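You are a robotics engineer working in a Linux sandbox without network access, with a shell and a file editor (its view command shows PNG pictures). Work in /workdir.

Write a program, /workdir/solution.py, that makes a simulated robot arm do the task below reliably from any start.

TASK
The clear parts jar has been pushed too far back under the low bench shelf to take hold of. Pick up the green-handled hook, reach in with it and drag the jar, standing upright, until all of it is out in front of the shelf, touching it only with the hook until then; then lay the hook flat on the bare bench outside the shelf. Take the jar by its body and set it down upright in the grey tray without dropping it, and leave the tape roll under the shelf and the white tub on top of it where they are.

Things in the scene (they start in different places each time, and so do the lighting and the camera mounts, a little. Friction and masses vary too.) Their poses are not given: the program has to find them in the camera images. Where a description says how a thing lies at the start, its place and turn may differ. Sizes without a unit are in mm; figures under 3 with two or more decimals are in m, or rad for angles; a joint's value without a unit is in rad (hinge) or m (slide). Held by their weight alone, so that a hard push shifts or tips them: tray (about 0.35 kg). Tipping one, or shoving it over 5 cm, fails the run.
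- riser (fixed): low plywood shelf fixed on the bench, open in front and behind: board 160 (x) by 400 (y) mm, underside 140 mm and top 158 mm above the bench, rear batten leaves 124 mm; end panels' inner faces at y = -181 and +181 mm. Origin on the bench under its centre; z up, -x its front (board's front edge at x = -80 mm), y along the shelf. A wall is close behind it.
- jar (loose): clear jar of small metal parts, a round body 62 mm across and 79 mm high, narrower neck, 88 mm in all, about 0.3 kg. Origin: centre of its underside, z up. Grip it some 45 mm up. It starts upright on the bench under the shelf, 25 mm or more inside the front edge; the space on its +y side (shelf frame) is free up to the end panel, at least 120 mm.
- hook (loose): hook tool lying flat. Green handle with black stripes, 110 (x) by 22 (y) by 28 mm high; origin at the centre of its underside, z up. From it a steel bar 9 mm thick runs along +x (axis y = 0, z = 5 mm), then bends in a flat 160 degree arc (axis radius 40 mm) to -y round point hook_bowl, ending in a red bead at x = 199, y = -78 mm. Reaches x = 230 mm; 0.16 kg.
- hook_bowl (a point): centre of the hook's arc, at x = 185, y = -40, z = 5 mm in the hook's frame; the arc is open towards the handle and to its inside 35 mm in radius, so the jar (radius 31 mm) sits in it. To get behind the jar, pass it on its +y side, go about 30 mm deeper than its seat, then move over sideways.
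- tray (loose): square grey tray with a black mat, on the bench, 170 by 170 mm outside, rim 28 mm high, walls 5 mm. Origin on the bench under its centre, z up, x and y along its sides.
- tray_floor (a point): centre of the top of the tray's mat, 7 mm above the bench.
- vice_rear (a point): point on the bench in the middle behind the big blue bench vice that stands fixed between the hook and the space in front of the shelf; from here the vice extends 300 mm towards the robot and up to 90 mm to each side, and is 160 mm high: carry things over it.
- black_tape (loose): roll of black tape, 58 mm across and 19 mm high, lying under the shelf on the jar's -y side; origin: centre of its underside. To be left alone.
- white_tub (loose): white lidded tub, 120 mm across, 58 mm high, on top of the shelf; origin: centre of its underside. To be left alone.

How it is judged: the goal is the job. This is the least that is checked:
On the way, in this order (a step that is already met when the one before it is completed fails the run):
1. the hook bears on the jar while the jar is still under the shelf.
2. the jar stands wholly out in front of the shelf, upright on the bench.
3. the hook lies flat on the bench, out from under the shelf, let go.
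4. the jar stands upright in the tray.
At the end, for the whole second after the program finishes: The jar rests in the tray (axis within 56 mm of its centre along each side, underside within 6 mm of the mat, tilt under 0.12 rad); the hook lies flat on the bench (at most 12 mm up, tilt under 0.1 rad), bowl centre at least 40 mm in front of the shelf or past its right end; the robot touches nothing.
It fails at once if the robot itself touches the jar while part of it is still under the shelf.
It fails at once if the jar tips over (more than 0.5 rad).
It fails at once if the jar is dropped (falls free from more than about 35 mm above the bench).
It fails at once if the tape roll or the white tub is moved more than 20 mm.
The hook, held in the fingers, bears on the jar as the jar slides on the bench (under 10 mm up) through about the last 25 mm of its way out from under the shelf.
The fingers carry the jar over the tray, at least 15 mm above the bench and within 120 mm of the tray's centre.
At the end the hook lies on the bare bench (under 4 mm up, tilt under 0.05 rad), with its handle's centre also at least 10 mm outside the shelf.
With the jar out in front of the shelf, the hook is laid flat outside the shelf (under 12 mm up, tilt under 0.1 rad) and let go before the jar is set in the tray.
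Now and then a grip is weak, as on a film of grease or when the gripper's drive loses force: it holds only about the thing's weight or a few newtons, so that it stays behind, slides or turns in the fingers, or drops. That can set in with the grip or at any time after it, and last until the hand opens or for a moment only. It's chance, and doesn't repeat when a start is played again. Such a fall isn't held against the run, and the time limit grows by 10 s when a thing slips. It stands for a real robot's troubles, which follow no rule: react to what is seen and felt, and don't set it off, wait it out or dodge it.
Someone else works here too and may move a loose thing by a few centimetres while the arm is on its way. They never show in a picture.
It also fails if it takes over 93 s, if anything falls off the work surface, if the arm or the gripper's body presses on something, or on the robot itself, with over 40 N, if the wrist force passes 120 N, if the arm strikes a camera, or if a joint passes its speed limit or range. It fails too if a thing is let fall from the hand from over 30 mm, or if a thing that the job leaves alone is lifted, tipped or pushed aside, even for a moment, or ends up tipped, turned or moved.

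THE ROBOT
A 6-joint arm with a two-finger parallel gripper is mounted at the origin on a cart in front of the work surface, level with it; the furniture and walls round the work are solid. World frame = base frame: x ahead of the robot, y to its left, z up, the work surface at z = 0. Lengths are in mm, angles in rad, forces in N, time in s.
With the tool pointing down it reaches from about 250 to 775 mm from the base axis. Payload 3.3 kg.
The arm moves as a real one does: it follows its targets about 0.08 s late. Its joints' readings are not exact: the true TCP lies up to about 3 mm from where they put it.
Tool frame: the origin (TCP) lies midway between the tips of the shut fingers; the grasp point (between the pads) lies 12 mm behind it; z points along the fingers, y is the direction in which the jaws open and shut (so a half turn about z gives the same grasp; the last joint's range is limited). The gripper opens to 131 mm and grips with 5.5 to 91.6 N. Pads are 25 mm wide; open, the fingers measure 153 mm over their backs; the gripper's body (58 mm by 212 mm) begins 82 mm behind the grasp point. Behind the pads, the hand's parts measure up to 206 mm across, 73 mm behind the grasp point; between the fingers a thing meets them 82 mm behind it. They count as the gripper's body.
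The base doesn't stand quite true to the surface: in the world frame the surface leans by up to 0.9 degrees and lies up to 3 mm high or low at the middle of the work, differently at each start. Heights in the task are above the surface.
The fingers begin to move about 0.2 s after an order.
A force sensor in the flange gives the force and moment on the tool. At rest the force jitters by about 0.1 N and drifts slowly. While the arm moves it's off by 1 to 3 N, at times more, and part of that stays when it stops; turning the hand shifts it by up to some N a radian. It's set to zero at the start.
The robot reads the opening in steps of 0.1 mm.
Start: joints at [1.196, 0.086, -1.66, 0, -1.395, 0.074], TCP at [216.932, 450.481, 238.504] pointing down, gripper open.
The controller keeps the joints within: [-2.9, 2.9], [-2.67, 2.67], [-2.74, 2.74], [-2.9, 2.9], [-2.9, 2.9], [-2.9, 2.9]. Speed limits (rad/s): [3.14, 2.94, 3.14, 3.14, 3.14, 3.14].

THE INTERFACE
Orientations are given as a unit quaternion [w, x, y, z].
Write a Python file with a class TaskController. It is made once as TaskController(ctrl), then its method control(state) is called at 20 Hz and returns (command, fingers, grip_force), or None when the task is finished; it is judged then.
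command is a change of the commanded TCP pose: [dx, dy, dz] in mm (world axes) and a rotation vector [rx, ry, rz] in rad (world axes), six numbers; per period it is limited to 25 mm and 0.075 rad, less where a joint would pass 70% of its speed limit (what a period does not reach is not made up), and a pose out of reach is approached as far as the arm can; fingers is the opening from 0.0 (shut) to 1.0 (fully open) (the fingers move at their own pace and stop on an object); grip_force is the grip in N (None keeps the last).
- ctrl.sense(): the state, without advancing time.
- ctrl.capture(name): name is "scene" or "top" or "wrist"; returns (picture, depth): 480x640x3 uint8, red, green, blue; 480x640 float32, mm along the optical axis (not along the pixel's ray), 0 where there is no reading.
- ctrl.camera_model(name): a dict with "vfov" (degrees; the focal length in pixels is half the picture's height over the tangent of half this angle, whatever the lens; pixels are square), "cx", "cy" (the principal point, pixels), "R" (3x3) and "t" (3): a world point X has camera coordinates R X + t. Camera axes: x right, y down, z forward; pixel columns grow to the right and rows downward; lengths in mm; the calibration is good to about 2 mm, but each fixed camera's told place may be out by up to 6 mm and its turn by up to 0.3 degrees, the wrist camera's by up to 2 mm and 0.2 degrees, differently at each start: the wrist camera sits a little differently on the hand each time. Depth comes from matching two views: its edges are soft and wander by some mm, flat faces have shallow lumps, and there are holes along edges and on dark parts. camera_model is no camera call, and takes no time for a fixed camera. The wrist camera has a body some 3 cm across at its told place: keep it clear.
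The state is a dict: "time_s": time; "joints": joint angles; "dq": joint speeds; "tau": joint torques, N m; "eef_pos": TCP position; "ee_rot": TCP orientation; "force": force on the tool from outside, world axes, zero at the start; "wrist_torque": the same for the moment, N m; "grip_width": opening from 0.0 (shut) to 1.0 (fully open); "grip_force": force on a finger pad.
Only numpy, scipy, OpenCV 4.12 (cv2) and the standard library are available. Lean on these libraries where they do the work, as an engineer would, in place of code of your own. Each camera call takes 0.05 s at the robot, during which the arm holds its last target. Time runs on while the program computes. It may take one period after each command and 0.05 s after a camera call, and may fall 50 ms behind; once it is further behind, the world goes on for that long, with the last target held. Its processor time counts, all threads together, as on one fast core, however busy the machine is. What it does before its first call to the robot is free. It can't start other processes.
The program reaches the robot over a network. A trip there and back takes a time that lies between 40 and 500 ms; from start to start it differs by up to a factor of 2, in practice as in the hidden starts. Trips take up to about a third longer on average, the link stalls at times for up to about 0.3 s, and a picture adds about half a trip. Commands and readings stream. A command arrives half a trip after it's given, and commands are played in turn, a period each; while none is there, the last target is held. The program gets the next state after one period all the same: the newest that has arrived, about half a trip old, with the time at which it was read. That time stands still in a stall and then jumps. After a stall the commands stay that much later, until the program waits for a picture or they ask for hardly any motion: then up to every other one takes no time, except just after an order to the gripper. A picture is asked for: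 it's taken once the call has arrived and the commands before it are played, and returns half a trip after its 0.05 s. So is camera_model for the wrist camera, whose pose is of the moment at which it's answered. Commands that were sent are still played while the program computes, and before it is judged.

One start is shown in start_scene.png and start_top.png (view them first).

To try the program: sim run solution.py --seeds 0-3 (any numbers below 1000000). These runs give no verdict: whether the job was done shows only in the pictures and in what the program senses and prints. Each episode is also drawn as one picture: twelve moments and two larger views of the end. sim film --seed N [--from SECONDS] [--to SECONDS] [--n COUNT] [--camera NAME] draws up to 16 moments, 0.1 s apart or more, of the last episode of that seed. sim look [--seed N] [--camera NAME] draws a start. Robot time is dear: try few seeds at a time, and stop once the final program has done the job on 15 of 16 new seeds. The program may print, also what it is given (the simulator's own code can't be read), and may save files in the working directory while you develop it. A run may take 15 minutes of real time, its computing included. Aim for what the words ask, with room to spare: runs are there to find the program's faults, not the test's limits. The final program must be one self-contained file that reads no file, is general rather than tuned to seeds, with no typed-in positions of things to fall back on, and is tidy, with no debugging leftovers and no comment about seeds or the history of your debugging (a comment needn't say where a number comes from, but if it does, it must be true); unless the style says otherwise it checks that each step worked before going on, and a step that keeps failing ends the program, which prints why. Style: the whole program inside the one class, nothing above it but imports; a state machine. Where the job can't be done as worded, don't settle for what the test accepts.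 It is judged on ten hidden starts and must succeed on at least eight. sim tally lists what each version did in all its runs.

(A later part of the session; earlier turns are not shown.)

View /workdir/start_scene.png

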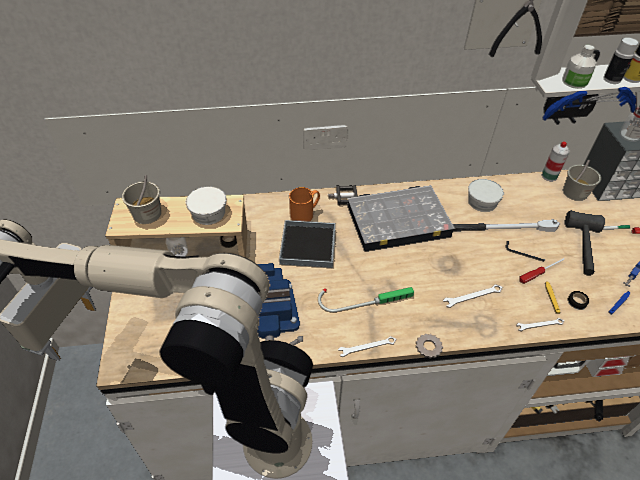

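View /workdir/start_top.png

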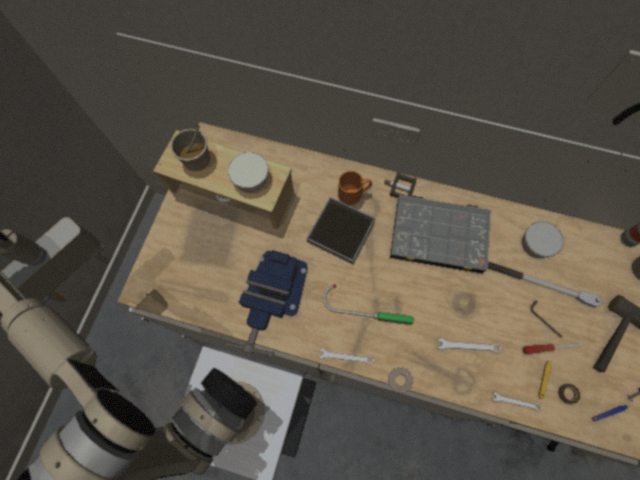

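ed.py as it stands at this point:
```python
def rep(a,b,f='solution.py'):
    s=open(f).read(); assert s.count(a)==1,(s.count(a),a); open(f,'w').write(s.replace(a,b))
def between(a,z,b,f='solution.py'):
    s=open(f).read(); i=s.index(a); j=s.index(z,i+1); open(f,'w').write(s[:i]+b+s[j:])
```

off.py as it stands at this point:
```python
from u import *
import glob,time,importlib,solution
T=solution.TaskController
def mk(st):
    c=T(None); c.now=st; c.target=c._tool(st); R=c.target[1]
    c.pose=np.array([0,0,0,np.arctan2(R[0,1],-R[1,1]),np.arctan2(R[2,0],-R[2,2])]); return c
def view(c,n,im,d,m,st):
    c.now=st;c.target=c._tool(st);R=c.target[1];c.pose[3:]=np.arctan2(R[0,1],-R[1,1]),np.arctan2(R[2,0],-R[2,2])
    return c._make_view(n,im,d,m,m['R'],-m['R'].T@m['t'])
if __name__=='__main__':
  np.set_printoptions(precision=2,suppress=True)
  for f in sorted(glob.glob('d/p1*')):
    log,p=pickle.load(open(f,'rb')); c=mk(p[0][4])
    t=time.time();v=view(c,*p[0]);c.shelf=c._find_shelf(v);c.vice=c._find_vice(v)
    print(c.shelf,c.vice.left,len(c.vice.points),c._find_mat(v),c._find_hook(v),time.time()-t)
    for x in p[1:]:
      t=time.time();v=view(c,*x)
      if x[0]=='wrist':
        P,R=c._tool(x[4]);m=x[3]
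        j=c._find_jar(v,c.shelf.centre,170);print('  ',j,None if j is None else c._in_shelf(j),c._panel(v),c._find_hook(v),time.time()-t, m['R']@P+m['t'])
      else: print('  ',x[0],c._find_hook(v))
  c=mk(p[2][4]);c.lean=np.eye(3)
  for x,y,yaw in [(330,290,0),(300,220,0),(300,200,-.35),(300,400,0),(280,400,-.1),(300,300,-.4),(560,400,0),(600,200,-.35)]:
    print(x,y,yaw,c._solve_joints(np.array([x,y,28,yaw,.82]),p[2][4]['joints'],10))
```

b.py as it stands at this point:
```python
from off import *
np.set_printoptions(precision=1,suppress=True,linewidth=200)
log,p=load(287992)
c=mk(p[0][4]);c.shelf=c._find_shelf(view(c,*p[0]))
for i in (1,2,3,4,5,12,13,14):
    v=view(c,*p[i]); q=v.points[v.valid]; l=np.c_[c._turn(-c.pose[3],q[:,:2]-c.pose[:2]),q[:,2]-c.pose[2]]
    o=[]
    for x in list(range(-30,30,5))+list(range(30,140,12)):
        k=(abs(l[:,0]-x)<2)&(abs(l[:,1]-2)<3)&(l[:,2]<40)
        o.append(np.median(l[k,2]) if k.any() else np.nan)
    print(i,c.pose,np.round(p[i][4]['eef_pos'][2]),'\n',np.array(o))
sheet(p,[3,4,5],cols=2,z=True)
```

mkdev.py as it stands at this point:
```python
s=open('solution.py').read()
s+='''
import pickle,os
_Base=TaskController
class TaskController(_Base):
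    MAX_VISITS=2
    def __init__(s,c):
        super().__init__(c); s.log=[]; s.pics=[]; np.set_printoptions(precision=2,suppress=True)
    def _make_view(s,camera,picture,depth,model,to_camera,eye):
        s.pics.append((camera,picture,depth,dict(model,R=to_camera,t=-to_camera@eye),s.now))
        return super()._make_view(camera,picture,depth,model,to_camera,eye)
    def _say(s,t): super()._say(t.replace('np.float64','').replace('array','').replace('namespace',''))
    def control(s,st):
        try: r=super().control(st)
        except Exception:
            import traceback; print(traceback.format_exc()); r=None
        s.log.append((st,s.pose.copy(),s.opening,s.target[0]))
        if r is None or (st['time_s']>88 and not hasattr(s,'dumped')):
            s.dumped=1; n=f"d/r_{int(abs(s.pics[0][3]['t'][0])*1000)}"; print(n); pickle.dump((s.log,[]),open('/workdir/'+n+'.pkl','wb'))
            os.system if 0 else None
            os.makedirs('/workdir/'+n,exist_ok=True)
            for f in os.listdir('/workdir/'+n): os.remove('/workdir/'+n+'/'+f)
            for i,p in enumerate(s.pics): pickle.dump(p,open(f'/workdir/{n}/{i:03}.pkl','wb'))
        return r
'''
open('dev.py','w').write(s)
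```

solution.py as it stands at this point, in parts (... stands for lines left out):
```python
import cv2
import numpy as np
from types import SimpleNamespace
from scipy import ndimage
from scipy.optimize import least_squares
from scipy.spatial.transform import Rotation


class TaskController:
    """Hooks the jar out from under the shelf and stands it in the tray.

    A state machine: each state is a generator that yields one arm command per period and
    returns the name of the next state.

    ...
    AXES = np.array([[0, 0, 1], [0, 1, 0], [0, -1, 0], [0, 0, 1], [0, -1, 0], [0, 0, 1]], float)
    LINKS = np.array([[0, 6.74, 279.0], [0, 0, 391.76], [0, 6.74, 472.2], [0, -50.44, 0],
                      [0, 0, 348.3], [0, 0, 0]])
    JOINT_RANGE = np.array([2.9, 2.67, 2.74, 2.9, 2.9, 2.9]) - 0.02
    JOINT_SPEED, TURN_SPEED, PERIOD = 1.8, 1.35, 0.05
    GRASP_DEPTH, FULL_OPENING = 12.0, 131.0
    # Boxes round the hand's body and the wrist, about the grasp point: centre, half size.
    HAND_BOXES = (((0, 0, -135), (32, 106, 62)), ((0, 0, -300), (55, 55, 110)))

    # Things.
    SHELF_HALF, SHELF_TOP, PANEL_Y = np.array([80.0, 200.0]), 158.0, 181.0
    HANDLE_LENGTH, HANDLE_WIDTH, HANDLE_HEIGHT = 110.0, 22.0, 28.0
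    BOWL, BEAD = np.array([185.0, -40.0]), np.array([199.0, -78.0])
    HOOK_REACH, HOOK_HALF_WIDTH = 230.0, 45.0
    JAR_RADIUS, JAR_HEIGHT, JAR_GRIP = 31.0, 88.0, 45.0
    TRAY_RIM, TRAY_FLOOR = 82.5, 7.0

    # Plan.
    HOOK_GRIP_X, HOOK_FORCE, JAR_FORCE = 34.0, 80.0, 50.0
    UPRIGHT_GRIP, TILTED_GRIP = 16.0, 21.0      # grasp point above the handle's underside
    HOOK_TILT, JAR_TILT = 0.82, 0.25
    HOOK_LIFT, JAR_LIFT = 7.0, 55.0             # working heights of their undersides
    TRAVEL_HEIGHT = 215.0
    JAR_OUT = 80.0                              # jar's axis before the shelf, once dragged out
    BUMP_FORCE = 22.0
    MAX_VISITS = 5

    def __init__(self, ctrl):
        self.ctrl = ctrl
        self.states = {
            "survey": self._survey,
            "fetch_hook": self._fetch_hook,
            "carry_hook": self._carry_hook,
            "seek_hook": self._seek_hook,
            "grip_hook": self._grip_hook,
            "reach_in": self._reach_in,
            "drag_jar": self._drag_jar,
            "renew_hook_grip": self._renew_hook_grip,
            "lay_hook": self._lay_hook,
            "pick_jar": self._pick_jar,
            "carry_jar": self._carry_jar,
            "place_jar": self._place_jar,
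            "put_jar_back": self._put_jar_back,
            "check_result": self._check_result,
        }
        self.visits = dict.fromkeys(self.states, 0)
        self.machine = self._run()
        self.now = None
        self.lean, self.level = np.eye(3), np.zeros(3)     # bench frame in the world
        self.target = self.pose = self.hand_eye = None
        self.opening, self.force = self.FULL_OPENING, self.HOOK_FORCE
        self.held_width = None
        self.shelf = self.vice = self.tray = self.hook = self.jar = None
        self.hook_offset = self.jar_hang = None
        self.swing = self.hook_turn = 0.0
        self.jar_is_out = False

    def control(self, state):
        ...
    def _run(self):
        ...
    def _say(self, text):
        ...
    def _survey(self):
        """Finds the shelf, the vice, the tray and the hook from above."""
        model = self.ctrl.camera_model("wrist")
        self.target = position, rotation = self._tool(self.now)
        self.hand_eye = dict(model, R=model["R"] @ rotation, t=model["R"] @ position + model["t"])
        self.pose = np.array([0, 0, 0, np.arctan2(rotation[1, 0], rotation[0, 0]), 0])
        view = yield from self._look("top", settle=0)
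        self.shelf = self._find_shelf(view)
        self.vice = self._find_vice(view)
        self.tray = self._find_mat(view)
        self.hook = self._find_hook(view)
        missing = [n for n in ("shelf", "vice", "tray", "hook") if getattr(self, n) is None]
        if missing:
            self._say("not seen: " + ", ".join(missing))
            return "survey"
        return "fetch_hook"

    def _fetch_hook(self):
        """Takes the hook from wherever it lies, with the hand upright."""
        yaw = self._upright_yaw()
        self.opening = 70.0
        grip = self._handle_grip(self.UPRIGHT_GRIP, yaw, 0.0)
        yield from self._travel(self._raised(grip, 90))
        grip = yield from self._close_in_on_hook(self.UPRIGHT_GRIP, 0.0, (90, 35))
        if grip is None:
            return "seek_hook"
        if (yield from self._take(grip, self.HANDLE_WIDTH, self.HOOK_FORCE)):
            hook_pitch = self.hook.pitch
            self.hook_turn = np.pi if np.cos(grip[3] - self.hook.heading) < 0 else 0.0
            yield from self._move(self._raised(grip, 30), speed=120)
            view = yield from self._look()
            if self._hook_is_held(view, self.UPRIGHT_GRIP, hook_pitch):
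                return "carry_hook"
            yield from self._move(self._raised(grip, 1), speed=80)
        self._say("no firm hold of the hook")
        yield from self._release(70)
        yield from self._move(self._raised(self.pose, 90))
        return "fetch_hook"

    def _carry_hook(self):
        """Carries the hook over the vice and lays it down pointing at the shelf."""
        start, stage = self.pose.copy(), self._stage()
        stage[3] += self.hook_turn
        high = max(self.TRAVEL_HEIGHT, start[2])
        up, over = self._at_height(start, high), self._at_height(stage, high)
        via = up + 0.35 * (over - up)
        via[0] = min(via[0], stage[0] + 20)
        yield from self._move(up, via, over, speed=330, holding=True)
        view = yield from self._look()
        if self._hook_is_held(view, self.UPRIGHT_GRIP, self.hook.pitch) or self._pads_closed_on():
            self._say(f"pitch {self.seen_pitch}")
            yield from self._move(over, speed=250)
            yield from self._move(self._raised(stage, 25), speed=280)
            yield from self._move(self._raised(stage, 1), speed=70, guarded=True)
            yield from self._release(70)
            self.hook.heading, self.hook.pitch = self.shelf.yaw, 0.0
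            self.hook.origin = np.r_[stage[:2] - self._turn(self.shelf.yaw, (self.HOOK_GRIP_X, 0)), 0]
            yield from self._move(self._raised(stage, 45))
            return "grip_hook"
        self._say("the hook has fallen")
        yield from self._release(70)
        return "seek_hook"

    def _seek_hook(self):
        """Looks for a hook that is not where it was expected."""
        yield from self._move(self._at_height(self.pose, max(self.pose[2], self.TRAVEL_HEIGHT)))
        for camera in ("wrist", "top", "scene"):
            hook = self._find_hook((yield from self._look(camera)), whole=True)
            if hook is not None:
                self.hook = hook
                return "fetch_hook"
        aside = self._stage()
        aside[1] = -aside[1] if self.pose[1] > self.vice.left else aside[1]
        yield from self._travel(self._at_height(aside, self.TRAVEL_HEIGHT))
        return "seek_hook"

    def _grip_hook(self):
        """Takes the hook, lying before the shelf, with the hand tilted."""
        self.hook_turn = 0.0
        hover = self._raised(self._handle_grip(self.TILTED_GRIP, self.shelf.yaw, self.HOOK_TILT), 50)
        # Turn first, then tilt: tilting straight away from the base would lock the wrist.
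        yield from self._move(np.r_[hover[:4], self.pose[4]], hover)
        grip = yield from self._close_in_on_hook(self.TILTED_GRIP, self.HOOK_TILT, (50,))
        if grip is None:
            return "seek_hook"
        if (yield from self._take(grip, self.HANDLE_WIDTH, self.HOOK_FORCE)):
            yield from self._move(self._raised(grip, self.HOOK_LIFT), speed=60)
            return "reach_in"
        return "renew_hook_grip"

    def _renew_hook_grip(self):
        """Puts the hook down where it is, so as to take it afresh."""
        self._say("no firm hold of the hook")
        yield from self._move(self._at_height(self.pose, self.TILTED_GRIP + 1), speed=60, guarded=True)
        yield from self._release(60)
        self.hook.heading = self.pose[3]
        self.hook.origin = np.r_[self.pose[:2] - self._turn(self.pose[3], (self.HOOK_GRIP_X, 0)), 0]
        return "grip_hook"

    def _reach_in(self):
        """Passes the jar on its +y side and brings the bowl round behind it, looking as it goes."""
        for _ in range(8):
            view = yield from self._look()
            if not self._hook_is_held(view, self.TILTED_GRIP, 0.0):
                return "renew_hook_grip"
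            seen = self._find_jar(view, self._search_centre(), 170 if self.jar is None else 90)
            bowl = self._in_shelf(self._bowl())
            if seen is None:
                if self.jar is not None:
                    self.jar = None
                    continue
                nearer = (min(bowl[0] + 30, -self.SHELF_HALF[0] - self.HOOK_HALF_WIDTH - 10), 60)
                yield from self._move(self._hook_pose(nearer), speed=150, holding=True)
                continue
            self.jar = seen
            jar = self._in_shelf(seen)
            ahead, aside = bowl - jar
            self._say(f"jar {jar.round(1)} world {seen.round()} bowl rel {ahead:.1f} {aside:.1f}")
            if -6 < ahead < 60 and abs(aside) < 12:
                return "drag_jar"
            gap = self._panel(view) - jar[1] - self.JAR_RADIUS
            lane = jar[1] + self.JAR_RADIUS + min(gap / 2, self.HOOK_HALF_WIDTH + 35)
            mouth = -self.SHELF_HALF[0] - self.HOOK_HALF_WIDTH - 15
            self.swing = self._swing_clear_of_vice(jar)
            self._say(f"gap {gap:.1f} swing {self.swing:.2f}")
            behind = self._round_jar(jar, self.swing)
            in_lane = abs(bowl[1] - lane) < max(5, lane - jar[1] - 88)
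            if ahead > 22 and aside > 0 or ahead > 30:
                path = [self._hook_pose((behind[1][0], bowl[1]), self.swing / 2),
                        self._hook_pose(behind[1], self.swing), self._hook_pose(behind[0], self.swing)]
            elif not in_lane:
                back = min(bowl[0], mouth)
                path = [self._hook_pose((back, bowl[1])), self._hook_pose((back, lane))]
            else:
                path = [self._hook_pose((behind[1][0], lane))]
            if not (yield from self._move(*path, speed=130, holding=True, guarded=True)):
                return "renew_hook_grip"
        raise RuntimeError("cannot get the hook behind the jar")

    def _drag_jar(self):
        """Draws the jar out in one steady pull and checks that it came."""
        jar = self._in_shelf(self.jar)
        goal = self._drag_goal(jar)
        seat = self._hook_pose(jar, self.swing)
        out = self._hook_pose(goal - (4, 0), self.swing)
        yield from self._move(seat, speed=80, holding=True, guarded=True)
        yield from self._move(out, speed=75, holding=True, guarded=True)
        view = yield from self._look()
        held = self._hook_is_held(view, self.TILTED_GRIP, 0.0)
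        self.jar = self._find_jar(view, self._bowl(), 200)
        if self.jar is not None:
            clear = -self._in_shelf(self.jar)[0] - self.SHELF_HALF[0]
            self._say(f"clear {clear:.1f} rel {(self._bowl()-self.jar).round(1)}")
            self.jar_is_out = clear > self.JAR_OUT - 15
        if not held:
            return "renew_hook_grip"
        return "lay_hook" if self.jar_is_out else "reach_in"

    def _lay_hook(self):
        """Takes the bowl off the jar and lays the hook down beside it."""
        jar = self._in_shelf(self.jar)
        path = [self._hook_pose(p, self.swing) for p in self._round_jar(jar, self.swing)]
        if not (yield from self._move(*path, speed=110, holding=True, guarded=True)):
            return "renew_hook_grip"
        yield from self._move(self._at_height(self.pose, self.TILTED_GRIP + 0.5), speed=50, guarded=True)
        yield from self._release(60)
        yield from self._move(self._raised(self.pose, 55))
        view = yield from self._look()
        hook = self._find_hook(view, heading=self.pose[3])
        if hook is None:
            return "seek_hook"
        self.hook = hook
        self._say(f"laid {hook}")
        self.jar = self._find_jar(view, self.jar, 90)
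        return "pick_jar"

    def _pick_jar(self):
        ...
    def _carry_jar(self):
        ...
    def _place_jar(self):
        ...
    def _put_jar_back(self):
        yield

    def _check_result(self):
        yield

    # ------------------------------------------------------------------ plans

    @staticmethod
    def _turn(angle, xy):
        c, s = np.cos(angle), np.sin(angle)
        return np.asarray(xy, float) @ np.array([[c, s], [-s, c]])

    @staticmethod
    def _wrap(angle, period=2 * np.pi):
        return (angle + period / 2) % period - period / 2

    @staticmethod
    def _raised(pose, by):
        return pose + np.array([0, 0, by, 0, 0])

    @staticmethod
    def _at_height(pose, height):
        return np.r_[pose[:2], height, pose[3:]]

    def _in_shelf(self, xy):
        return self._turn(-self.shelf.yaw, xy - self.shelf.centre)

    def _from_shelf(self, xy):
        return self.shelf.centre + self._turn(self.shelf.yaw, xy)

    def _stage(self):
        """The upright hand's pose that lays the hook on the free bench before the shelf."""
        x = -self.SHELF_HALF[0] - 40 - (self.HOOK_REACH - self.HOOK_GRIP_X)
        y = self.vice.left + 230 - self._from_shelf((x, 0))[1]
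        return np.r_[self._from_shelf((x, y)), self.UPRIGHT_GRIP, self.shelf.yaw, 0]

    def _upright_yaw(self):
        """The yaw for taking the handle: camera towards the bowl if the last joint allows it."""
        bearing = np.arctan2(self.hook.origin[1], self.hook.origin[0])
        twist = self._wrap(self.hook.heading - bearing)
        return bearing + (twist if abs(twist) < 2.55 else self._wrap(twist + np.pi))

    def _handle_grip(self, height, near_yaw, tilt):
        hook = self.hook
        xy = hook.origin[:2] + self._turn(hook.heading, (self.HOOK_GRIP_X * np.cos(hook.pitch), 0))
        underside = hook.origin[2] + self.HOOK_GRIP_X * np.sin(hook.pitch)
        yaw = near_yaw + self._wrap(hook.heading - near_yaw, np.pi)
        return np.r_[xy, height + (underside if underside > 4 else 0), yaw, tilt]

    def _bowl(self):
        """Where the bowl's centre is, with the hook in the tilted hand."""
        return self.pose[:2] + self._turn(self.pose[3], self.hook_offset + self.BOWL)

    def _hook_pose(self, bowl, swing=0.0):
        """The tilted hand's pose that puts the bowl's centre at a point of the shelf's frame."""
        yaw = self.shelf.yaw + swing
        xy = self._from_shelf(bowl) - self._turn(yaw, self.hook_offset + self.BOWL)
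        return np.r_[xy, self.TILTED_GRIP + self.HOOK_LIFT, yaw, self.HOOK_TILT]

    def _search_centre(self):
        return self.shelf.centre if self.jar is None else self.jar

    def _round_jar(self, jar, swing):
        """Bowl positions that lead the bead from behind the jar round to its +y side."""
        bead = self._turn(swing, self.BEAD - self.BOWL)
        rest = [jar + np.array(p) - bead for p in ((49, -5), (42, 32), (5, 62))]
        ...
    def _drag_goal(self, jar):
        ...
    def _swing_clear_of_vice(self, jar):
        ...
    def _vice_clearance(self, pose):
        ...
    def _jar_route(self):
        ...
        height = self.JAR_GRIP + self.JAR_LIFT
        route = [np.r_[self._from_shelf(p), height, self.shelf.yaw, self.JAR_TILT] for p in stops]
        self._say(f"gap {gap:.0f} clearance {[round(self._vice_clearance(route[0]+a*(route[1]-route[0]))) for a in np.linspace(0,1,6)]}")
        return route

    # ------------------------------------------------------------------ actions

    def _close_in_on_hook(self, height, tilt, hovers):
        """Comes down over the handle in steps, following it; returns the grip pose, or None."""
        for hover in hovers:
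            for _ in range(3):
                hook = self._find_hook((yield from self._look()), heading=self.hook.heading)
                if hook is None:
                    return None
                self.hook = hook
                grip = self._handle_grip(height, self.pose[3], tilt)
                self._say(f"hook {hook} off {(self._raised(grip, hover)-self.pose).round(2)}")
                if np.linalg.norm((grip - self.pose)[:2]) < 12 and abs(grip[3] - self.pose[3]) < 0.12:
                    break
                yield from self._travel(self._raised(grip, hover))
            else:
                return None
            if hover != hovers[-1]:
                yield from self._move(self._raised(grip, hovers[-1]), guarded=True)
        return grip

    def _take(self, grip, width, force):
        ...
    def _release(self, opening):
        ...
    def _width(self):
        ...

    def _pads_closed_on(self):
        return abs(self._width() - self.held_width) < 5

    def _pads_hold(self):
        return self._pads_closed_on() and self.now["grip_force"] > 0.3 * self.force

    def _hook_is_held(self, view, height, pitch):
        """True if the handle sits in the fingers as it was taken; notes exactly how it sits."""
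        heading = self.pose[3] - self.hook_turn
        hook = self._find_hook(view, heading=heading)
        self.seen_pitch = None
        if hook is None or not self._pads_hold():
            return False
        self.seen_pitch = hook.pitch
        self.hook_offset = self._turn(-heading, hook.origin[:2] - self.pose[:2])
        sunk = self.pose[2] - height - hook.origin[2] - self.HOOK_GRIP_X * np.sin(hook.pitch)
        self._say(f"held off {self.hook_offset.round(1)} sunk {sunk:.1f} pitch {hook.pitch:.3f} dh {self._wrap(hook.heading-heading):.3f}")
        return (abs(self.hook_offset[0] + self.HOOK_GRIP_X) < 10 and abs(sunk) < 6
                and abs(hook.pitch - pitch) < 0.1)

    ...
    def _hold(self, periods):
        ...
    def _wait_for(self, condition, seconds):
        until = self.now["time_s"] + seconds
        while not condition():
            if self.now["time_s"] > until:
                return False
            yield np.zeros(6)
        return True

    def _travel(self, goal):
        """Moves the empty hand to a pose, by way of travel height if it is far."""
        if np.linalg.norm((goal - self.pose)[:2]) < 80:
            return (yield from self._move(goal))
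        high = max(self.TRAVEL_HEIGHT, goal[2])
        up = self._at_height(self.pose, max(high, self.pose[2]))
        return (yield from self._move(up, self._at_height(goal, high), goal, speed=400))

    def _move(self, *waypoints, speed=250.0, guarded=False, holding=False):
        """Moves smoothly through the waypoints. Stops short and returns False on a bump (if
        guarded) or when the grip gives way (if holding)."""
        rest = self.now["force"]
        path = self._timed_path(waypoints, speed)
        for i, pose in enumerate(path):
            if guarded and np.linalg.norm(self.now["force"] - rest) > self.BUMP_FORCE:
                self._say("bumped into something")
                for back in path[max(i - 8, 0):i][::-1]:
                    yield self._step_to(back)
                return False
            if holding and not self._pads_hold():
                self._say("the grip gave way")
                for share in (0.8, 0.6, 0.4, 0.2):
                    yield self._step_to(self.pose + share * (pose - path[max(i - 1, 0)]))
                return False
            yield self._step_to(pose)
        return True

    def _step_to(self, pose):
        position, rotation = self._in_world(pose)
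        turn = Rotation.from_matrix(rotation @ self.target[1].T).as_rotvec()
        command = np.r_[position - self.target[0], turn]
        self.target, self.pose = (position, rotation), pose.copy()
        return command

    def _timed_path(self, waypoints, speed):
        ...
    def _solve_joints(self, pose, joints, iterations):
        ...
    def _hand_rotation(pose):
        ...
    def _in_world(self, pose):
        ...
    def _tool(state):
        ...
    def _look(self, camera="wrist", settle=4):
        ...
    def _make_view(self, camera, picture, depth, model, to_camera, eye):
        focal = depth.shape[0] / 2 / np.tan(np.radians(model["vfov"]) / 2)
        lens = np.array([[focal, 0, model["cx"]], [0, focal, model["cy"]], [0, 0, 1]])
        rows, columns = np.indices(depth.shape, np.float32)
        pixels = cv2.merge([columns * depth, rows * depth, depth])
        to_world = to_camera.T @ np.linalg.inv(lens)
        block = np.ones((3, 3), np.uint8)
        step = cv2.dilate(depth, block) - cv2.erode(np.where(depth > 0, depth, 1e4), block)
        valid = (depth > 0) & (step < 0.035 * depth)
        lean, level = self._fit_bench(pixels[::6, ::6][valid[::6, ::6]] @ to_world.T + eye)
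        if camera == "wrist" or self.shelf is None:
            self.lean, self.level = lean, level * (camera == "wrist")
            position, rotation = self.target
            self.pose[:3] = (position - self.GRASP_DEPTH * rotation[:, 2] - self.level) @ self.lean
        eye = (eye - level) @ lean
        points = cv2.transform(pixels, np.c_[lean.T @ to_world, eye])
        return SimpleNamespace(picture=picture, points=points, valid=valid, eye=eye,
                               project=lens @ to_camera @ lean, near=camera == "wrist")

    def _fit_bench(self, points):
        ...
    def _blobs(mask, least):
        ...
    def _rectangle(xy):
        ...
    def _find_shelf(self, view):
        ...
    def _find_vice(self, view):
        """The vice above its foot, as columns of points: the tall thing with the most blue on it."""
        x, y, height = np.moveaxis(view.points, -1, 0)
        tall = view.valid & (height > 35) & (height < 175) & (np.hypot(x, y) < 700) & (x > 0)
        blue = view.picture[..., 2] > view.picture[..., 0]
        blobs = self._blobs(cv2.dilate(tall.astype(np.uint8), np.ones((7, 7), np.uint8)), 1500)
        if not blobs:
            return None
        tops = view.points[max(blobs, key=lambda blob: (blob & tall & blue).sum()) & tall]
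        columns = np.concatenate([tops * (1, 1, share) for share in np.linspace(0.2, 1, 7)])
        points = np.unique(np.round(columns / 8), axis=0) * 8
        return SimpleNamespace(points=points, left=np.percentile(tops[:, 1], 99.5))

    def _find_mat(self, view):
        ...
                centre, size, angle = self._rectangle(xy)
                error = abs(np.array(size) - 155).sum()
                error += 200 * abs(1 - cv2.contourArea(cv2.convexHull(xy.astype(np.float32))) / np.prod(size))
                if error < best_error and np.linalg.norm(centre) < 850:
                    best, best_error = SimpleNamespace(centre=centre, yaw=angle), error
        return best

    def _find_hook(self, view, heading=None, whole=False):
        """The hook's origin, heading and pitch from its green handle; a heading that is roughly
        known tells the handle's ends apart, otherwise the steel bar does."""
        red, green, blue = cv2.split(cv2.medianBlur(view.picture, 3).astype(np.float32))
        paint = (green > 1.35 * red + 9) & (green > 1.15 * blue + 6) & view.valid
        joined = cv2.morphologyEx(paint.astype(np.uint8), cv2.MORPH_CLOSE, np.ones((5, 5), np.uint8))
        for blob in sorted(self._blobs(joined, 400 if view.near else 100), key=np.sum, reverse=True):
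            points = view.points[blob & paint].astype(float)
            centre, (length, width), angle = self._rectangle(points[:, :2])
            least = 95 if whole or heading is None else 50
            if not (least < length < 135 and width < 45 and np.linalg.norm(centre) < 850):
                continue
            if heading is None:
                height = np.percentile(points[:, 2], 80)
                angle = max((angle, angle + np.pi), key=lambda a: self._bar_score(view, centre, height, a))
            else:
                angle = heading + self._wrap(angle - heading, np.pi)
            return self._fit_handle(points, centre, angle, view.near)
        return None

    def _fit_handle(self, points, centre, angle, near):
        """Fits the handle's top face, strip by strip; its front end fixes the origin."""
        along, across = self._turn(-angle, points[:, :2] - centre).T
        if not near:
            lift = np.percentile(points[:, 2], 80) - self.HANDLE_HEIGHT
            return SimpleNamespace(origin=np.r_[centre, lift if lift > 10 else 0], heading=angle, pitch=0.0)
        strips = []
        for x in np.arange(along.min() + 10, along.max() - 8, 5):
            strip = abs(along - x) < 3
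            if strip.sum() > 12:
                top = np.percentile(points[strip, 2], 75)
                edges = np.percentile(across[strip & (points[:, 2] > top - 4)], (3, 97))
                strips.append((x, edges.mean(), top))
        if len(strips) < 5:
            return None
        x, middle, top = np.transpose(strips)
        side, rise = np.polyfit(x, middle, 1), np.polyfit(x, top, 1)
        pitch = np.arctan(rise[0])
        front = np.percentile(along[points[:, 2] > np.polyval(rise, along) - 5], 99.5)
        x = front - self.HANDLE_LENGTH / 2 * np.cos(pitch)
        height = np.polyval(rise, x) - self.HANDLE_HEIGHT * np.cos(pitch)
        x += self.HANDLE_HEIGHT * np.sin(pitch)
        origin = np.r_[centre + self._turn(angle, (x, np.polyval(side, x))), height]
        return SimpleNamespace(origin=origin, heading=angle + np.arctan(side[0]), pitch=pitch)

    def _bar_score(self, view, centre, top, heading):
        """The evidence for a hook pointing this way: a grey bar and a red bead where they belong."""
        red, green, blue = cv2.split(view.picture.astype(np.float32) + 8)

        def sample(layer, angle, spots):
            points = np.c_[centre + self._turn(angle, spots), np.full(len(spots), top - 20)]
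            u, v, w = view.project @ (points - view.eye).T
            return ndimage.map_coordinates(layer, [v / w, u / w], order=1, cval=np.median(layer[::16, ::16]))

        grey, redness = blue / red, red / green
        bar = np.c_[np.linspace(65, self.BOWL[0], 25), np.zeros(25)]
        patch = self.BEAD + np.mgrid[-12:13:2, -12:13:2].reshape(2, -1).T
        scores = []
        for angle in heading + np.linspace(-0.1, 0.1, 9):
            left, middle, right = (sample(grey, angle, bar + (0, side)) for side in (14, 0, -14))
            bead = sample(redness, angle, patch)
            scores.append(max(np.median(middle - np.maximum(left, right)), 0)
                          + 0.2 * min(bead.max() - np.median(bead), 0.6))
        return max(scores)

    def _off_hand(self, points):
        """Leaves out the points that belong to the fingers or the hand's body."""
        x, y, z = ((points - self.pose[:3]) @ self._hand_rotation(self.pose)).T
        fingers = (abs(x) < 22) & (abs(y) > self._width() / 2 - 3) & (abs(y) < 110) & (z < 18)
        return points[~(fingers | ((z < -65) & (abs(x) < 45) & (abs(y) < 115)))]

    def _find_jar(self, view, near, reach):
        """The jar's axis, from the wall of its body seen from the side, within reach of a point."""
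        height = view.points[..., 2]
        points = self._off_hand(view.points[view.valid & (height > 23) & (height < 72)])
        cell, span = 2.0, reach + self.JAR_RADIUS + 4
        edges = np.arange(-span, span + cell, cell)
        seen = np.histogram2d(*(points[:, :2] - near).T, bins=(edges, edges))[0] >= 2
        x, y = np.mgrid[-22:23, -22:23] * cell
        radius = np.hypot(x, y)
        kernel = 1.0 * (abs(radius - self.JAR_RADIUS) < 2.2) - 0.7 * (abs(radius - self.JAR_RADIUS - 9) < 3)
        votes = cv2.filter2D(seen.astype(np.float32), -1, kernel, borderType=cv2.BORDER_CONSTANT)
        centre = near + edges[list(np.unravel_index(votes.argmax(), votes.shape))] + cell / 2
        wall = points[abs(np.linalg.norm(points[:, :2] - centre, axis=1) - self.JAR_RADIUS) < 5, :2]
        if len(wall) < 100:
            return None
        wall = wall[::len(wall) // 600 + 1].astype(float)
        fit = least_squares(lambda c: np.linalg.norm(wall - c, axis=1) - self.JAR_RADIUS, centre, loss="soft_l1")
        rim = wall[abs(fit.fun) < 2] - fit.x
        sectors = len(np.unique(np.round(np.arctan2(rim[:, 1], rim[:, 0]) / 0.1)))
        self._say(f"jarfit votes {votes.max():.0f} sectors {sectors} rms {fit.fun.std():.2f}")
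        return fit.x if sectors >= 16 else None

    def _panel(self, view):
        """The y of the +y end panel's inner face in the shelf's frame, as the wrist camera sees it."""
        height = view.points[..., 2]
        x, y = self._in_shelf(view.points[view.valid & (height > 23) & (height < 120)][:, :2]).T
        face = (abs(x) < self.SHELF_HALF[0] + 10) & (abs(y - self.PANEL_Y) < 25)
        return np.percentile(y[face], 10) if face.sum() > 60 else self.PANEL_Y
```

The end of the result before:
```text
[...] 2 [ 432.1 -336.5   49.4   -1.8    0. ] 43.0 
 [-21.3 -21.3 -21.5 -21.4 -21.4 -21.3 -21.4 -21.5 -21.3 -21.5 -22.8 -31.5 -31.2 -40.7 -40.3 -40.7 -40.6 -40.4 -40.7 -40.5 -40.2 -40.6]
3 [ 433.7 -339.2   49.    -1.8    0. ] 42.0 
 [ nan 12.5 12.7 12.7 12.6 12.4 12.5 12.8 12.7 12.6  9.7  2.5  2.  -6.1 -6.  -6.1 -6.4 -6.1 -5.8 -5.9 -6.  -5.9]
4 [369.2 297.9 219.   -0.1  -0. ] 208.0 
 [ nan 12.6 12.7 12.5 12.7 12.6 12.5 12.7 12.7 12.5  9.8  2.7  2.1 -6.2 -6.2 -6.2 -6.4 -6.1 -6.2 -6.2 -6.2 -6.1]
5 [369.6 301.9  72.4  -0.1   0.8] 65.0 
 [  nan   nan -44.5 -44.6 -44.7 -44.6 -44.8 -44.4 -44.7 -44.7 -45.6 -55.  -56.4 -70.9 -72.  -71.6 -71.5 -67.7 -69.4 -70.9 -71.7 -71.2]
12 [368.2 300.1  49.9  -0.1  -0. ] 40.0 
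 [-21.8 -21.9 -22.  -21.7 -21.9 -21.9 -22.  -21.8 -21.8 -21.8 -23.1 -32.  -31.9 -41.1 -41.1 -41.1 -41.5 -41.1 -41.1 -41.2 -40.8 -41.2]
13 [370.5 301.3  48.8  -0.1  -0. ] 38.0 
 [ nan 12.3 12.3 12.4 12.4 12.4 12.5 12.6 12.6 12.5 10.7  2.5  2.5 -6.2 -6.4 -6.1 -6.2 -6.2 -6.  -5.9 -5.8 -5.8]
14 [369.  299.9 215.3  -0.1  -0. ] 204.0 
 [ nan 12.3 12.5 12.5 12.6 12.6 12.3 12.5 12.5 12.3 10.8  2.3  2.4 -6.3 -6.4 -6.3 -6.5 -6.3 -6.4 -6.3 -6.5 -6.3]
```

```bash
cd /workdir; python3 - <<'E'
from ed import *
between("    def _fetch_hook","    def _reach_in",'''    def _fetch_hook(self):
        """Takes the hook from wherever it lies, with the hand upright."""
        self.opening = 70.0
        yield from self._travel(self._backed_off(self._handle_grip(self._upright_yaw(), 0.0), 90))
        grip = yield from self._close_in_on_hook(0.0, (90, 35))
        if grip is None:
            return "seek_hook"
        self.hook_turn = np.pi if np.cos(grip[3] - self.hook.heading) < 0 else 0.0
        if (yield from self._take(grip, self.HANDLE_WIDTH, self.HOOK_FORCE)):
            yield from self._move(self._raised(grip, 25), speed=100, holding=True)
            if self._hook_is_held((yield from self._look())):
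                self.hook_source = grip
                return "carry_hook"
            yield from self._move(self._raised(grip, self.DROP), speed=60)
        self._say("no firm hold of the hook")
        yield from self._release(70)
        yield from self._move(self._backed_off(self.pose, 90))
        return "fetch_hook"

    def _carry_hook(self):
        """Carries the hook over the vice and lays it down pointing at the shelf. If the grip
        fails on the way, it goes down on the nearer side of the vice."""
        place = self._stage() + (0, 0, 0, self.hook_turn, 0)
        high = max(self.TRAVEL_HEIGHT, self.pose[2])
        up, over = self._at_height(self.pose, high), self._at_height(place, high)
        via = up + 0.35 * (over - up)
        via[0] = min(via[0], place[0] + 20)
        arrived = yield from self._move(up, via, over, speed=330, holding=True)
        held = self._hook_is_held((yield from self._look()))
        if held and not arrived:
            return "carry_hook"
        if not self._pads_closed_on():
            self._say("the hook has fallen")
            yield from self._release(70)
            return "seek_hook"
        crossed = self.pose[1] > self.vice.centre[1] and self.pose[2] > high - 20
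        if not crossed:
            place = self.hook_source
        yield from self._move(self._at_height(place, self.pose[2]), speed=200)
        yield from self._set_hook_down(place, held)
        if crossed and held:
            return "grip_hook"
        return "fetch_hook"

    def _seek_hook(self):
        """Looks for a hook that is not where it was expected."""
        yield from self._travel(np.r_[self.pose[:2], self.TRAVEL_HEIGHT, self.pose[3], 0])
        for camera in ("wrist", "top", "scene"):
            hook = self._find_hook((yield from self._look(camera)))
            if hook is not None:
                self.hook = hook
                return "fetch_hook"
        side = -1 if self.pose[1] > self.vice.centre[1] else 1
        aside = self.vice.centre + (0, 400 * side)
        yield from self._travel(np.r_[aside, self.TRAVEL_HEIGHT, np.arctan2(aside[1], aside[0]), 0])
        return "seek_hook"

    def _grip_hook(self):
        """Takes the hook, lying before the shelf, with the hand tilted."""
        self.hook_turn = 0.0
        hover = self._backed_off(self._handle_grip(self.shelf.yaw, self.HOOK_TILT), 45)
        # Turn first, then tilt: tilting straight away from the base would lock the wrist.
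        if abs(hover[3] - self.pose[3]) > 0.3:
            yield from self._move(np.r_[self.pose[:3], hover[3], self.pose[4]], hover)
        else:
            yield from self._move(hover)
        grip = yield from self._close_in_on_hook(self.HOOK_TILT, (45,))
        if grip is None:
            return "seek_hook"
        if (yield from self._take(grip, self.HANDLE_WIDTH, self.HOOK_FORCE)):
            yield from self._move(self._raised(grip, self.HOOK_LIFT), speed=60)
            return "lay_hook" if self.jar_is_out else "reach_in"
        return "renew_hook_grip"

    def _renew_hook_grip(self):
        """Puts the hook down where it is, so as to take it afresh."""
        self._say("no firm hold of the hook")
        yield from self._set_hook_down(self._at_height(self.pose, self.TILTED_GRIP), held=False)
        return "grip_hook"

''')
between("        yield from self._move(self._at_height(self.pose, self.TILTED_GRIP + 0.5)","        view = yield","""        yield from self._set_hook_down(self._at_height(self.pose, self.TILTED_GRIP), held=True)
""")
rep("self._hook_is_held(view, self.TILTED_GRIP, 0.0):","self._hook_is_held(view):")
rep("self._hook_is_held(view, self.TILTED_GRIP, 0.0)\n","self._hook_is_held(view)\n")
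between("    def _upright_yaw","    def _search_centre",'''    def _upright_yaw(self):
        """The yaw for taking the handle: camera towards the bowl if the last joint allows it."""
        bearing = np.arctan2(self.hook.grip[1], self.hook.grip[0])
        twist = self._wrap(self.hook.heading - bearing)
        return bearing + (twist if abs(twist) < 2.55 else self._wrap(twist + np.pi))

    def _grip_height(self, tilt):
        return self.TILTED_GRIP if tilt > 0.4 else self.UPRIGHT_GRIP

    def _handle_grip(self, near_yaw, tilt):
        x, y, underside = self.hook.grip
        yaw = near_yaw + self._wrap(self.hook.heading - near_yaw, np.pi)
        return np.array([x, y, self._grip_height(tilt) + max(underside, 0), yaw, tilt])

    def _bowl(self, hand):
        """Where the bowl's centre is, with the hook in the tilted hand."""
        return hand[:2] + self._turn(hand[3], self.hook_slip[:2] + self.BOWL)

    def _hook_pose(self, bowl, swing=0.0):
        """The tilted hand's pose that puts the bowl's centre at a point of the shelf's frame."""
        yaw = self.shelf.yaw + swing
        xy = self._from_shelf(bowl) - self._turn(yaw, self.hook_slip[:2] + self.BOWL)
        return np.r_[xy, self.TILTED_GRIP + self.HOOK_LIFT, yaw, self.HOOK_TILT]

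''')
rep("""    def _in_shelf(self""","""    def _backed_off(self, pose, height):
        \"\"\"The pose drawn back along the fingers until it is that much higher.\"\"\"
        along = self._hand_rotation(pose)[:, 2]
        return pose + np.r_[along * height / along[2], 0, 0]

    def _in_shelf(self""")
rep("self._in_shelf(self._bowl())","self._in_shelf(self._bowl(view.hand))")
rep("self._bowl(), 200","self._bowl(view.hand), 200")
rep("(self._bowl()-self.jar)","(self._bowl(view.hand)-self.jar)")
rep("""    HANDLE_LENGTH, HANDLE_WIDTH, HANDLE_HEIGHT = 110.0, 22.0, 28.0
    BOWL, BEAD = np.array([185.0, -40.0]), np.array([199.0, -78.0])
    HOOK_REACH, HOOK_HALF_WIDTH = 230.0, 45.0
""","""    HANDLE_LENGTH, HANDLE_WIDTH, HANDLE_HEIGHT = 110.0, 22.0, 28.0
    GRIP_X = 34.0                               # the handle is held near the hook's centre of mass
    BOWL = np.array([185.0 - GRIP_X, -40.0])    # from where the handle is held
    BEAD = np.array([199.0 - GRIP_X, -78.0])
    BOWL_RADIUS = 45.0                          # outside
""")
s=open('solution.py').read().replace("HOOK_HALF_WIDTH","BOWL_RADIUS");open('solution.py','w').write(s)
rep("HOOK_GRIP_X, HOOK_FORCE, JAR_FORCE = 34.0, 80.0, 50.0","HOOK_FORCE, JAR_FORCE, LIGHT_FORCE = 80.0, 50.0, 12.0")
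rep("    TRAVEL_HEIGHT = 215.0\n","    DROP = 2.5                                  # things are let go this far above their support\n    TRAVEL_HEIGHT = 215.0\n")
rep("40 - (self.HOOK_REACH - self.HOOK_GRIP_X)","40 - self.BOWL[0] - self.BOWL_RADIUS")
rep("self.hook_offset = self.jar_hang = None","self.hook_source = self.hook_slip = self.jar_hang = None")
between("    def _close_in_on_hook","    def _take",'''    def _close_in_on_hook(self, tilt, hovers):
        """Comes down over the handle in steps, following it; returns the grip pose, or None."""
        for step, hover in enumerate(hovers):
            if step:
                yield from self._move(self._backed_off(grip, hover), speed=180)
            for _ in range(3):
                hook = self._find_hook((yield from self._look()), self.hook.heading)
                if hook is None or tilt and abs(self._wrap(hook.heading - self.shelf.yaw)) > 0.6:
                    return None
                self.hook = hook
                grip = self._handle_grip(self.pose[3], tilt)
                error = self._backed_off(grip, hover) - self.pose
                self._say(f"hook {hook} off {error.round(2)}")
                if np.linalg.norm(error[:2]) < 12 and abs(error[3]) < 0.12:
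                    break
                yield from self._travel(self.pose + error)
            else:
                return None
        return grip

    def _set_hook_down(self, place, held):
        """Lowers the hook to a grip pose, lets go and draws back. A hook that has slipped is held
        lightly at the end, so that it can turn and slide into lying flat."""
        sag = max(-self.hook_slip[2], 0) if held else 0
        if self.pose[2] > place[2] + 40:
            self.force = self.force if held else 2 * self.LIGHT_FORCE
            yield from self._move(self._raised(place, 28), speed=280 if held else 120)
        self.force = self.force if held else self.LIGHT_FORCE
        yield from self._move(self._raised(place, self.DROP + sag), speed=60)
        yield from self._release(70)
        self.hook = SimpleNamespace(grip=np.r_[place[:2], 0], heading=place[3] - self.hook_turn, pitch=0.0)
        yield from self._move(self._backed_off(place, 45))

''')
between("    def _hook_is_held","    # ---",'''    def _hook_is_held(self, view):
        """True if the handle sits in the fingers as it was taken; notes how far it has slipped."""
        heading = view.hand[3] - self.hook_turn
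        hook = self._find_hook(view, heading)
        if hook is None or not self._pads_hold():
            return False
        offset = hook.grip - view.hand[:3] + (0, 0, self._grip_height(view.hand[4]))
        self.hook_slip = np.r_[self._turn(-heading, offset[:2]), offset[2]]
        self._say(f"held slip {self.hook_slip.round(1)} pitch {hook.pitch:.3f} dh {self._wrap(hook.heading-heading):.3f}")
        return (abs(self.hook_slip) < (10, 8, 5)).all() and abs(hook.pitch - self.hook.pitch) < 0.08

''')
between("    def _travel","    def _step_to",'''    def _travel(self, goal):
        """Moves the empty hand to a pose, by way of travel height if it is far."""
        if np.linalg.norm((goal - self.pose)[:2]) < 80 and abs(goal[4] - self.pose[4]) < 0.1:
            return (yield from self._move(goal))
        high = max(self.TRAVEL_HEIGHT, goal[2])
        up = self._at_height(self.pose, max(high, self.pose[2]))
        level = np.r_[up[:4], min(up[4], goal[4])]
        over = np.r_[goal[:2], high, goal[3], level[4]]
        return (yield from self._move(up, level, over, goal, speed=400))

    def _move(self, *waypoints, speed=250.0, holding=False):
        """Moves smoothly through the waypoints. Stops short and returns False on a bump or, if
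        holding something, when the grip gives way."""
        rest = self.now["force"]
        path = self._timed_path(waypoints, speed)
        for i, pose in enumerate(path):
            if np.linalg.norm(self.now["force"] - rest) > self.BUMP_FORCE:
                self._say("bumped into something")
                for back in path[max(i - 7, 0):i][::-1]:
                    yield self._step_to(back)
                return False
            if holding and not self._pads_hold():
                self._say(f"the grip gave way ({self._width():.1f} mm, {self.now['grip_force']:.1f} N)")
                for share in (0.8, 0.6, 0.4, 0.2):
                    yield self._step_to(self.pose + share * (pose - path[max(i - 1, 0)]))
                return False
            yield self._step_to(pose)
        return True

''')
s=open('solution.py').read().replace(", guarded=True","");open('solution.py','w').write(s)
rep("""            position, rotation = self.target
            self.pose[:3] = (position - self.GRASP_DEPTH * rotation[:, 2] - self.level) @ self.lean
""","""            self.pose = self._in_bench(*self.target)
""")
rep("near=camera == \"wrist\")","near=camera == \"wrist\",\n                               hand=self._in_bench(*self._tool(self.now)))")
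rep("""    @staticmethod
    def _tool(""","""    def _in_bench(self, position, rotation):
        \"\"\"The hand pose for a TCP in the world, with the angles as commanded.\"\"\"
        return np.r_[(position - self.GRASP_DEPTH * rotation[:, 2] - self.level) @ self.lean, self.pose[3:]]

    @staticmethod
    def _tool(""")
rep("left=np.percentile(tops[:, 1], 99.5))","centre=tops[:, :2].mean(axis=0),\n                               left=np.percentile(tops[:, 1], 99.5))")
rep("heading=None, whole=False):\n        \"\"\"The hook's origin, heading","heading=None):\n        \"\"\"The hook's grip point, heading")
rep("least = 95 if whole or heading is None else 50","least = 90 if heading is None else 32")
between("    def _fit_handle","    def _bar_score",'''    def _fit_handle(self, points, centre, angle, near):
        """Fits the handle's top face strip by strip; the grip point is measured from its front end."""
        if not near:
            lift = np.percentile(points[:, 2], 80) - self.HANDLE_HEIGHT
            grip = np.r_[centre + self._turn(angle, (self.GRIP_X, 0)), lift]
            return SimpleNamespace(grip=grip, heading=angle, pitch=0.0)
        along, across = self._turn(-angle, points[:, :2] - centre).T
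        strips = []
        for x in np.arange(along.min() + 4, along.max() - 7, 3):
            strip = abs(along - x) < 2
            if strip.sum() > 8:
                top = np.percentile(points[strip, 2], 75)
                edges = np.percentile(across[strip & (points[:, 2] > top - 4)], (3, 97))
                strips.append((x, edges.mean(), top))
        if len(strips) < 6:
            return None
        x, middle, top = np.transpose(strips)
        side, rise = theilslopes(middle, x)[:2], theilslopes(top, x)[:2]
        pitch = np.arctan(rise[0])
        front = np.percentile(along[points[:, 2] > np.polyval(rise, along) - 5], 99.5)
        x = front - (self.HANDLE_LENGTH / 2 - self.GRIP_X) * np.cos(pitch)
        underside = np.polyval(rise, x) - self.HANDLE_HEIGHT
        x += self.HANDLE_HEIGHT / 2 * np.sin(pitch)
        grip = np.r_[centre + self._turn(angle, (x, np.polyval(side, x))), underside]
        return SimpleNamespace(grip=grip, heading=angle + np.arctan(side[0]), pitch=pitch)

''')
rep("import Rotation\n","import Rotation\nfrom scipy.stats import theilslopes\n")
rep("np.linspace(65, self.BOWL[0], 25), np.zeros(25)]","np.linspace(30, self.BOWL[0], 25), np.zeros(25)]")
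rep("self._turn(angle, spots), np","self._turn(angle, spots + (self.GRIP_X, 0)), np")
rep("""        x, y, z = ((points - self.pose[:3]) @ self._hand_rotation(self.pose)).T""","""        x, y, z = ((points - view.hand[:3]) @ self._hand_rotation(view.hand)).T""")
rep("""    def _off_hand(self, points):
        \"\"\"Leaves out the points that belong to the fingers or the hand's body.\"\"\"
""","""    def _layer(self, view, low, high):
        \"\"\"The points between two heights, without those of the fingers and the hand's body.\"\"\"
        height = view.points[..., 2]
        points = view.points[view.valid & (height > low) & (height < high)]
""")
rep("""        height = view.points[..., 2]
        points = self._off_hand(view.points[view.valid & (height > 23) & (height < 72)])
""","""        points = self._layer(view, 23, 72)
""")
rep("""        height = view.points[..., 2]
        x, y = self._in_shelf(view.points[view.valid & (height > 23) & (height < 120)][:, :2]).T
""","""        x, y = self._in_shelf(self._layer(view, 23, 120)[:, :2]).T
""")
E
cat > b.py <<'E'
from off import *
np.set_printoptions(precision=1,suppress=True,linewidth=200)
log,p=load(287992)
c=mk(p[0][4]);v=view(c,*p[0]);c.shelf=c._find_shelf(v);print(c._find_hook(v))
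for i in range(1,len(p)):
    v=view(c,*p[i]); h=c._find_hook(v,c.pose[3]); print(i,v.hand,h and (h.grip,round(h.heading-c.pose[3],3),round(h.pitch,3)))
E
python3 b.py | sed 's/np.float64//g';python3 mkdev.py; sim run dev.py --seeds 21
```

```text
namespace(grip=array([ 437.7, -331.9,    1.5]), heading=(4.473206088668874), pitch=0.0)
1 [ 438.7 -331.8  100.    -1.8    0. ] (array([ 432.9, -337.4,    0.3]), (0.002), (0.0))
2 [ 432.1 -336.5   49.4   -1.8    0. ] (array([ 432.7, -338.1,    0.3]), (-0.0), (0.001))
3 [ 433.7 -339.2   49.    -1.8    0. ] (array([ 434.1, -339.7,   33.7]), (-0.007), (0.0))
4 [369.2 297.9 219.   -0.1  -0. ] (array([369.7, 298.4, 203.8]), (-0.014), (-0.003))
5 [369.6 301.9  72.4  -0.1   0.8] (array([368.9, 298.3,   0.4]), (0.003), (0.007))
6 [369.1 299.5 215.7  -0.1   0.8] None
7 [369.2 300.1 216.4  -0.1   0.8] (array([379.4, 304.6,   0.4]), (0.062), 0.0)
8 [369.2 300.2 216.4  -0.1   0.8] None
9 [ 370.2 -299.5  212.8   -0.1   -0. ] None
10 [ 370.  -299.6  212.1   -0.1   -0. ] (array([374.4, 304.3,   1. ]), (0.034), 0.0)
11 [374.8 304.1 108.7  -0.   -0. ] (array([368.6, 300.4,   0.3]), (-0.031), (-0.002))
12 [368.2 300.1  49.9  -0.1  -0. ] (array([369.3, 299.9,   0.3]), (0.003), (-0.001))
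13 [370.5 301.3  48.8  -0.1  -0. ] (array([371.5, 301.7,  33.4]), (-0.004), (0.003))
14 [369.  299.9 215.3  -0.1  -0. ] (array([370. , 300.4, 200. ]), (-0.013), (-0.002))
15 [369.7 301.7  72.8  -0.1   0.8] (array([368.5, 298. ,   0.4]), (-0.016), (-0.004))
16 [369.  299.2 215.2  -0.1   0.8] None
17 [369.1 300.1 216.   -0.1   0.8] (array([380.4, 304.2,   2.7]), (0.049), 0.0)
18 [381.1 305.9 105.9  -0.   -0. ] (array([369.9, 300. ,   0.3]), (-0.055), (-0.001))
19 [369.3 299.3  51.4  -0.1  -0. ] (array([369.9, 300. ,   0.4]), (0.011), (0.0))
20 [370.9 301.4  48.6  -0.1  -0. ] (array([371.3, 302. ,  32.9]), (-0.013), (0.001))
21 [369.8 300.2 106.8  -0.1  -0. ] (array([369.1, 300.6,   0.3]), (-0.002), (-0.001))
22 [370.2 299.9  50.4  -0.1  -0. ] (array([369.8, 300.7,   0.3]), (0.008), (-0.001))
23 [371.  302.3  48.9  -0.1  -0. ] (array([371.4, 302.8,  33.7]), (-0.008), (0.004))
24 [369.5 301.  106.6  -0.1  -0. ] (array([369.3, 301.3,   0.3]), (-0.002), (-0.001))
25 [370.1 300.9  50.5  -0.1  -0. ] (array([369.8, 301. ,   0.3]), (0.004), (0.001))
26 [371.  302.7  48.9  -0.1  -0. ] (array([371.5, 303.2,  33.5]), (-0.015), (0.004))
seed 21: ran (38.28 s, 0.07 s of it while the program computed)
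  peaks (forces smoothed over 0.04 s; joint_speed as a share of its limit): {'wrist_N': 5.37, 'joint_speed': 0.58}
  printed:
      0.0 s  survey
      0.1 s  fetch_hook
      3.5 s  hook (grip=([ 432.84, -337.39,    0.33]), heading=(4.47480903768267), pitch=(7.26807683845656e-05)) off [-4.3  -5.58  6.8   0.    0.  ]
      4.3 s  hook (grip=([ 432.82, -337.85,    0.32]), heading=(4.4771994880569315), pitch=(0.00037191177348843996)) off [-0.01 -0.46  0.29  0.    0.  ]
      6.3 s  held slip [0.6 0.5 0.5] pitch 0.000 dh -0.002
      6.3 s  carry_hook
      9.6 s  held slip [0.7 0.6 0.5] pitch -0.002 dh -0.015
     12.6 s  grip_hook
     14.2 s  hook (grip=([367.7 , 297.72,   0.39]), heading=(-0.07842732811661693), pitch=(0.0007189625638334561)) off [-1.73 -1.71  0.64 -0.01  0.  ]
     16.1 s  reach_in
     16.4 s  held slip [-0.   0.6  0.1] pitch -0.001 dh -0.004
     16.4 s  jarfit votes 67 sectors 26 rms 0.84
     16.4 s  jar [-5.7 15.2] world [671. 168.] bowl rel -160.6 68.2
     16.4 s  gap 123.4 swing 0.00
     17.1 s  held slip [0.3 0.5 0.1] pitch -0.000 dh -0.005
     17.1 s  jarfit votes 70 sectors 26 rms 0.86
     17.1 s  jar [-6.  14.4] world [671. 167.] bowl rel -160.0 95.3
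     17.1 s  gap 125.2 swing 0.00
     19.1 s  held slip [0.6 0.4 0.1] pitch 0.000 dh -0.006
     19.1 s  jarfit votes 85 sectors 27 rms 1.49
     19.1 s  jar [-7.1 17.4] world [670. 170.] bowl rel 37.5 90.5
     19.1 s  gap 124.4 swing 0.00
     20.3 s  held slip [-0.1  0.4  0.1] pitch 0.000 dh -0.002
     20.3 s  jarfit votes 85 sectors 28 rms 1.57
     20.3 s  jar [-6.5 18.1] world [670. 171.] bowl rel 30.3 0.1
     20.3 s  drag_jar
     23.5 s  held slip [0.1 0.4 0.1] pitch -0.000 dh -0.003
     23.5 s  jarfit votes 84 sectors 27 rms 1.44
     23.5 s  clear 75.7 rel [-8.4  0.6]
     23.5 s  lay_hook
     26.8 s  laid (grip=([372.75, 350.96,   0.37]), heading=(-0.07535754511943982), pitch=(0.00030948600528920753))
     26.8 s  jarfit votes 79 sectors 26 rms 1.36
     26.8 s  pick_jar
     31.9 s  carry_jar
     31.9 s  gap 102 clearance [64, 40, 38, 38, 38, 38]
     34.5 s  place_jar
     37.0 s  done: the jar stands in the tray and the hook lies on the bench
    d/r_287992
seed 21 drawn, picture: /workdir/pics/film_10_21.png
1 run
```

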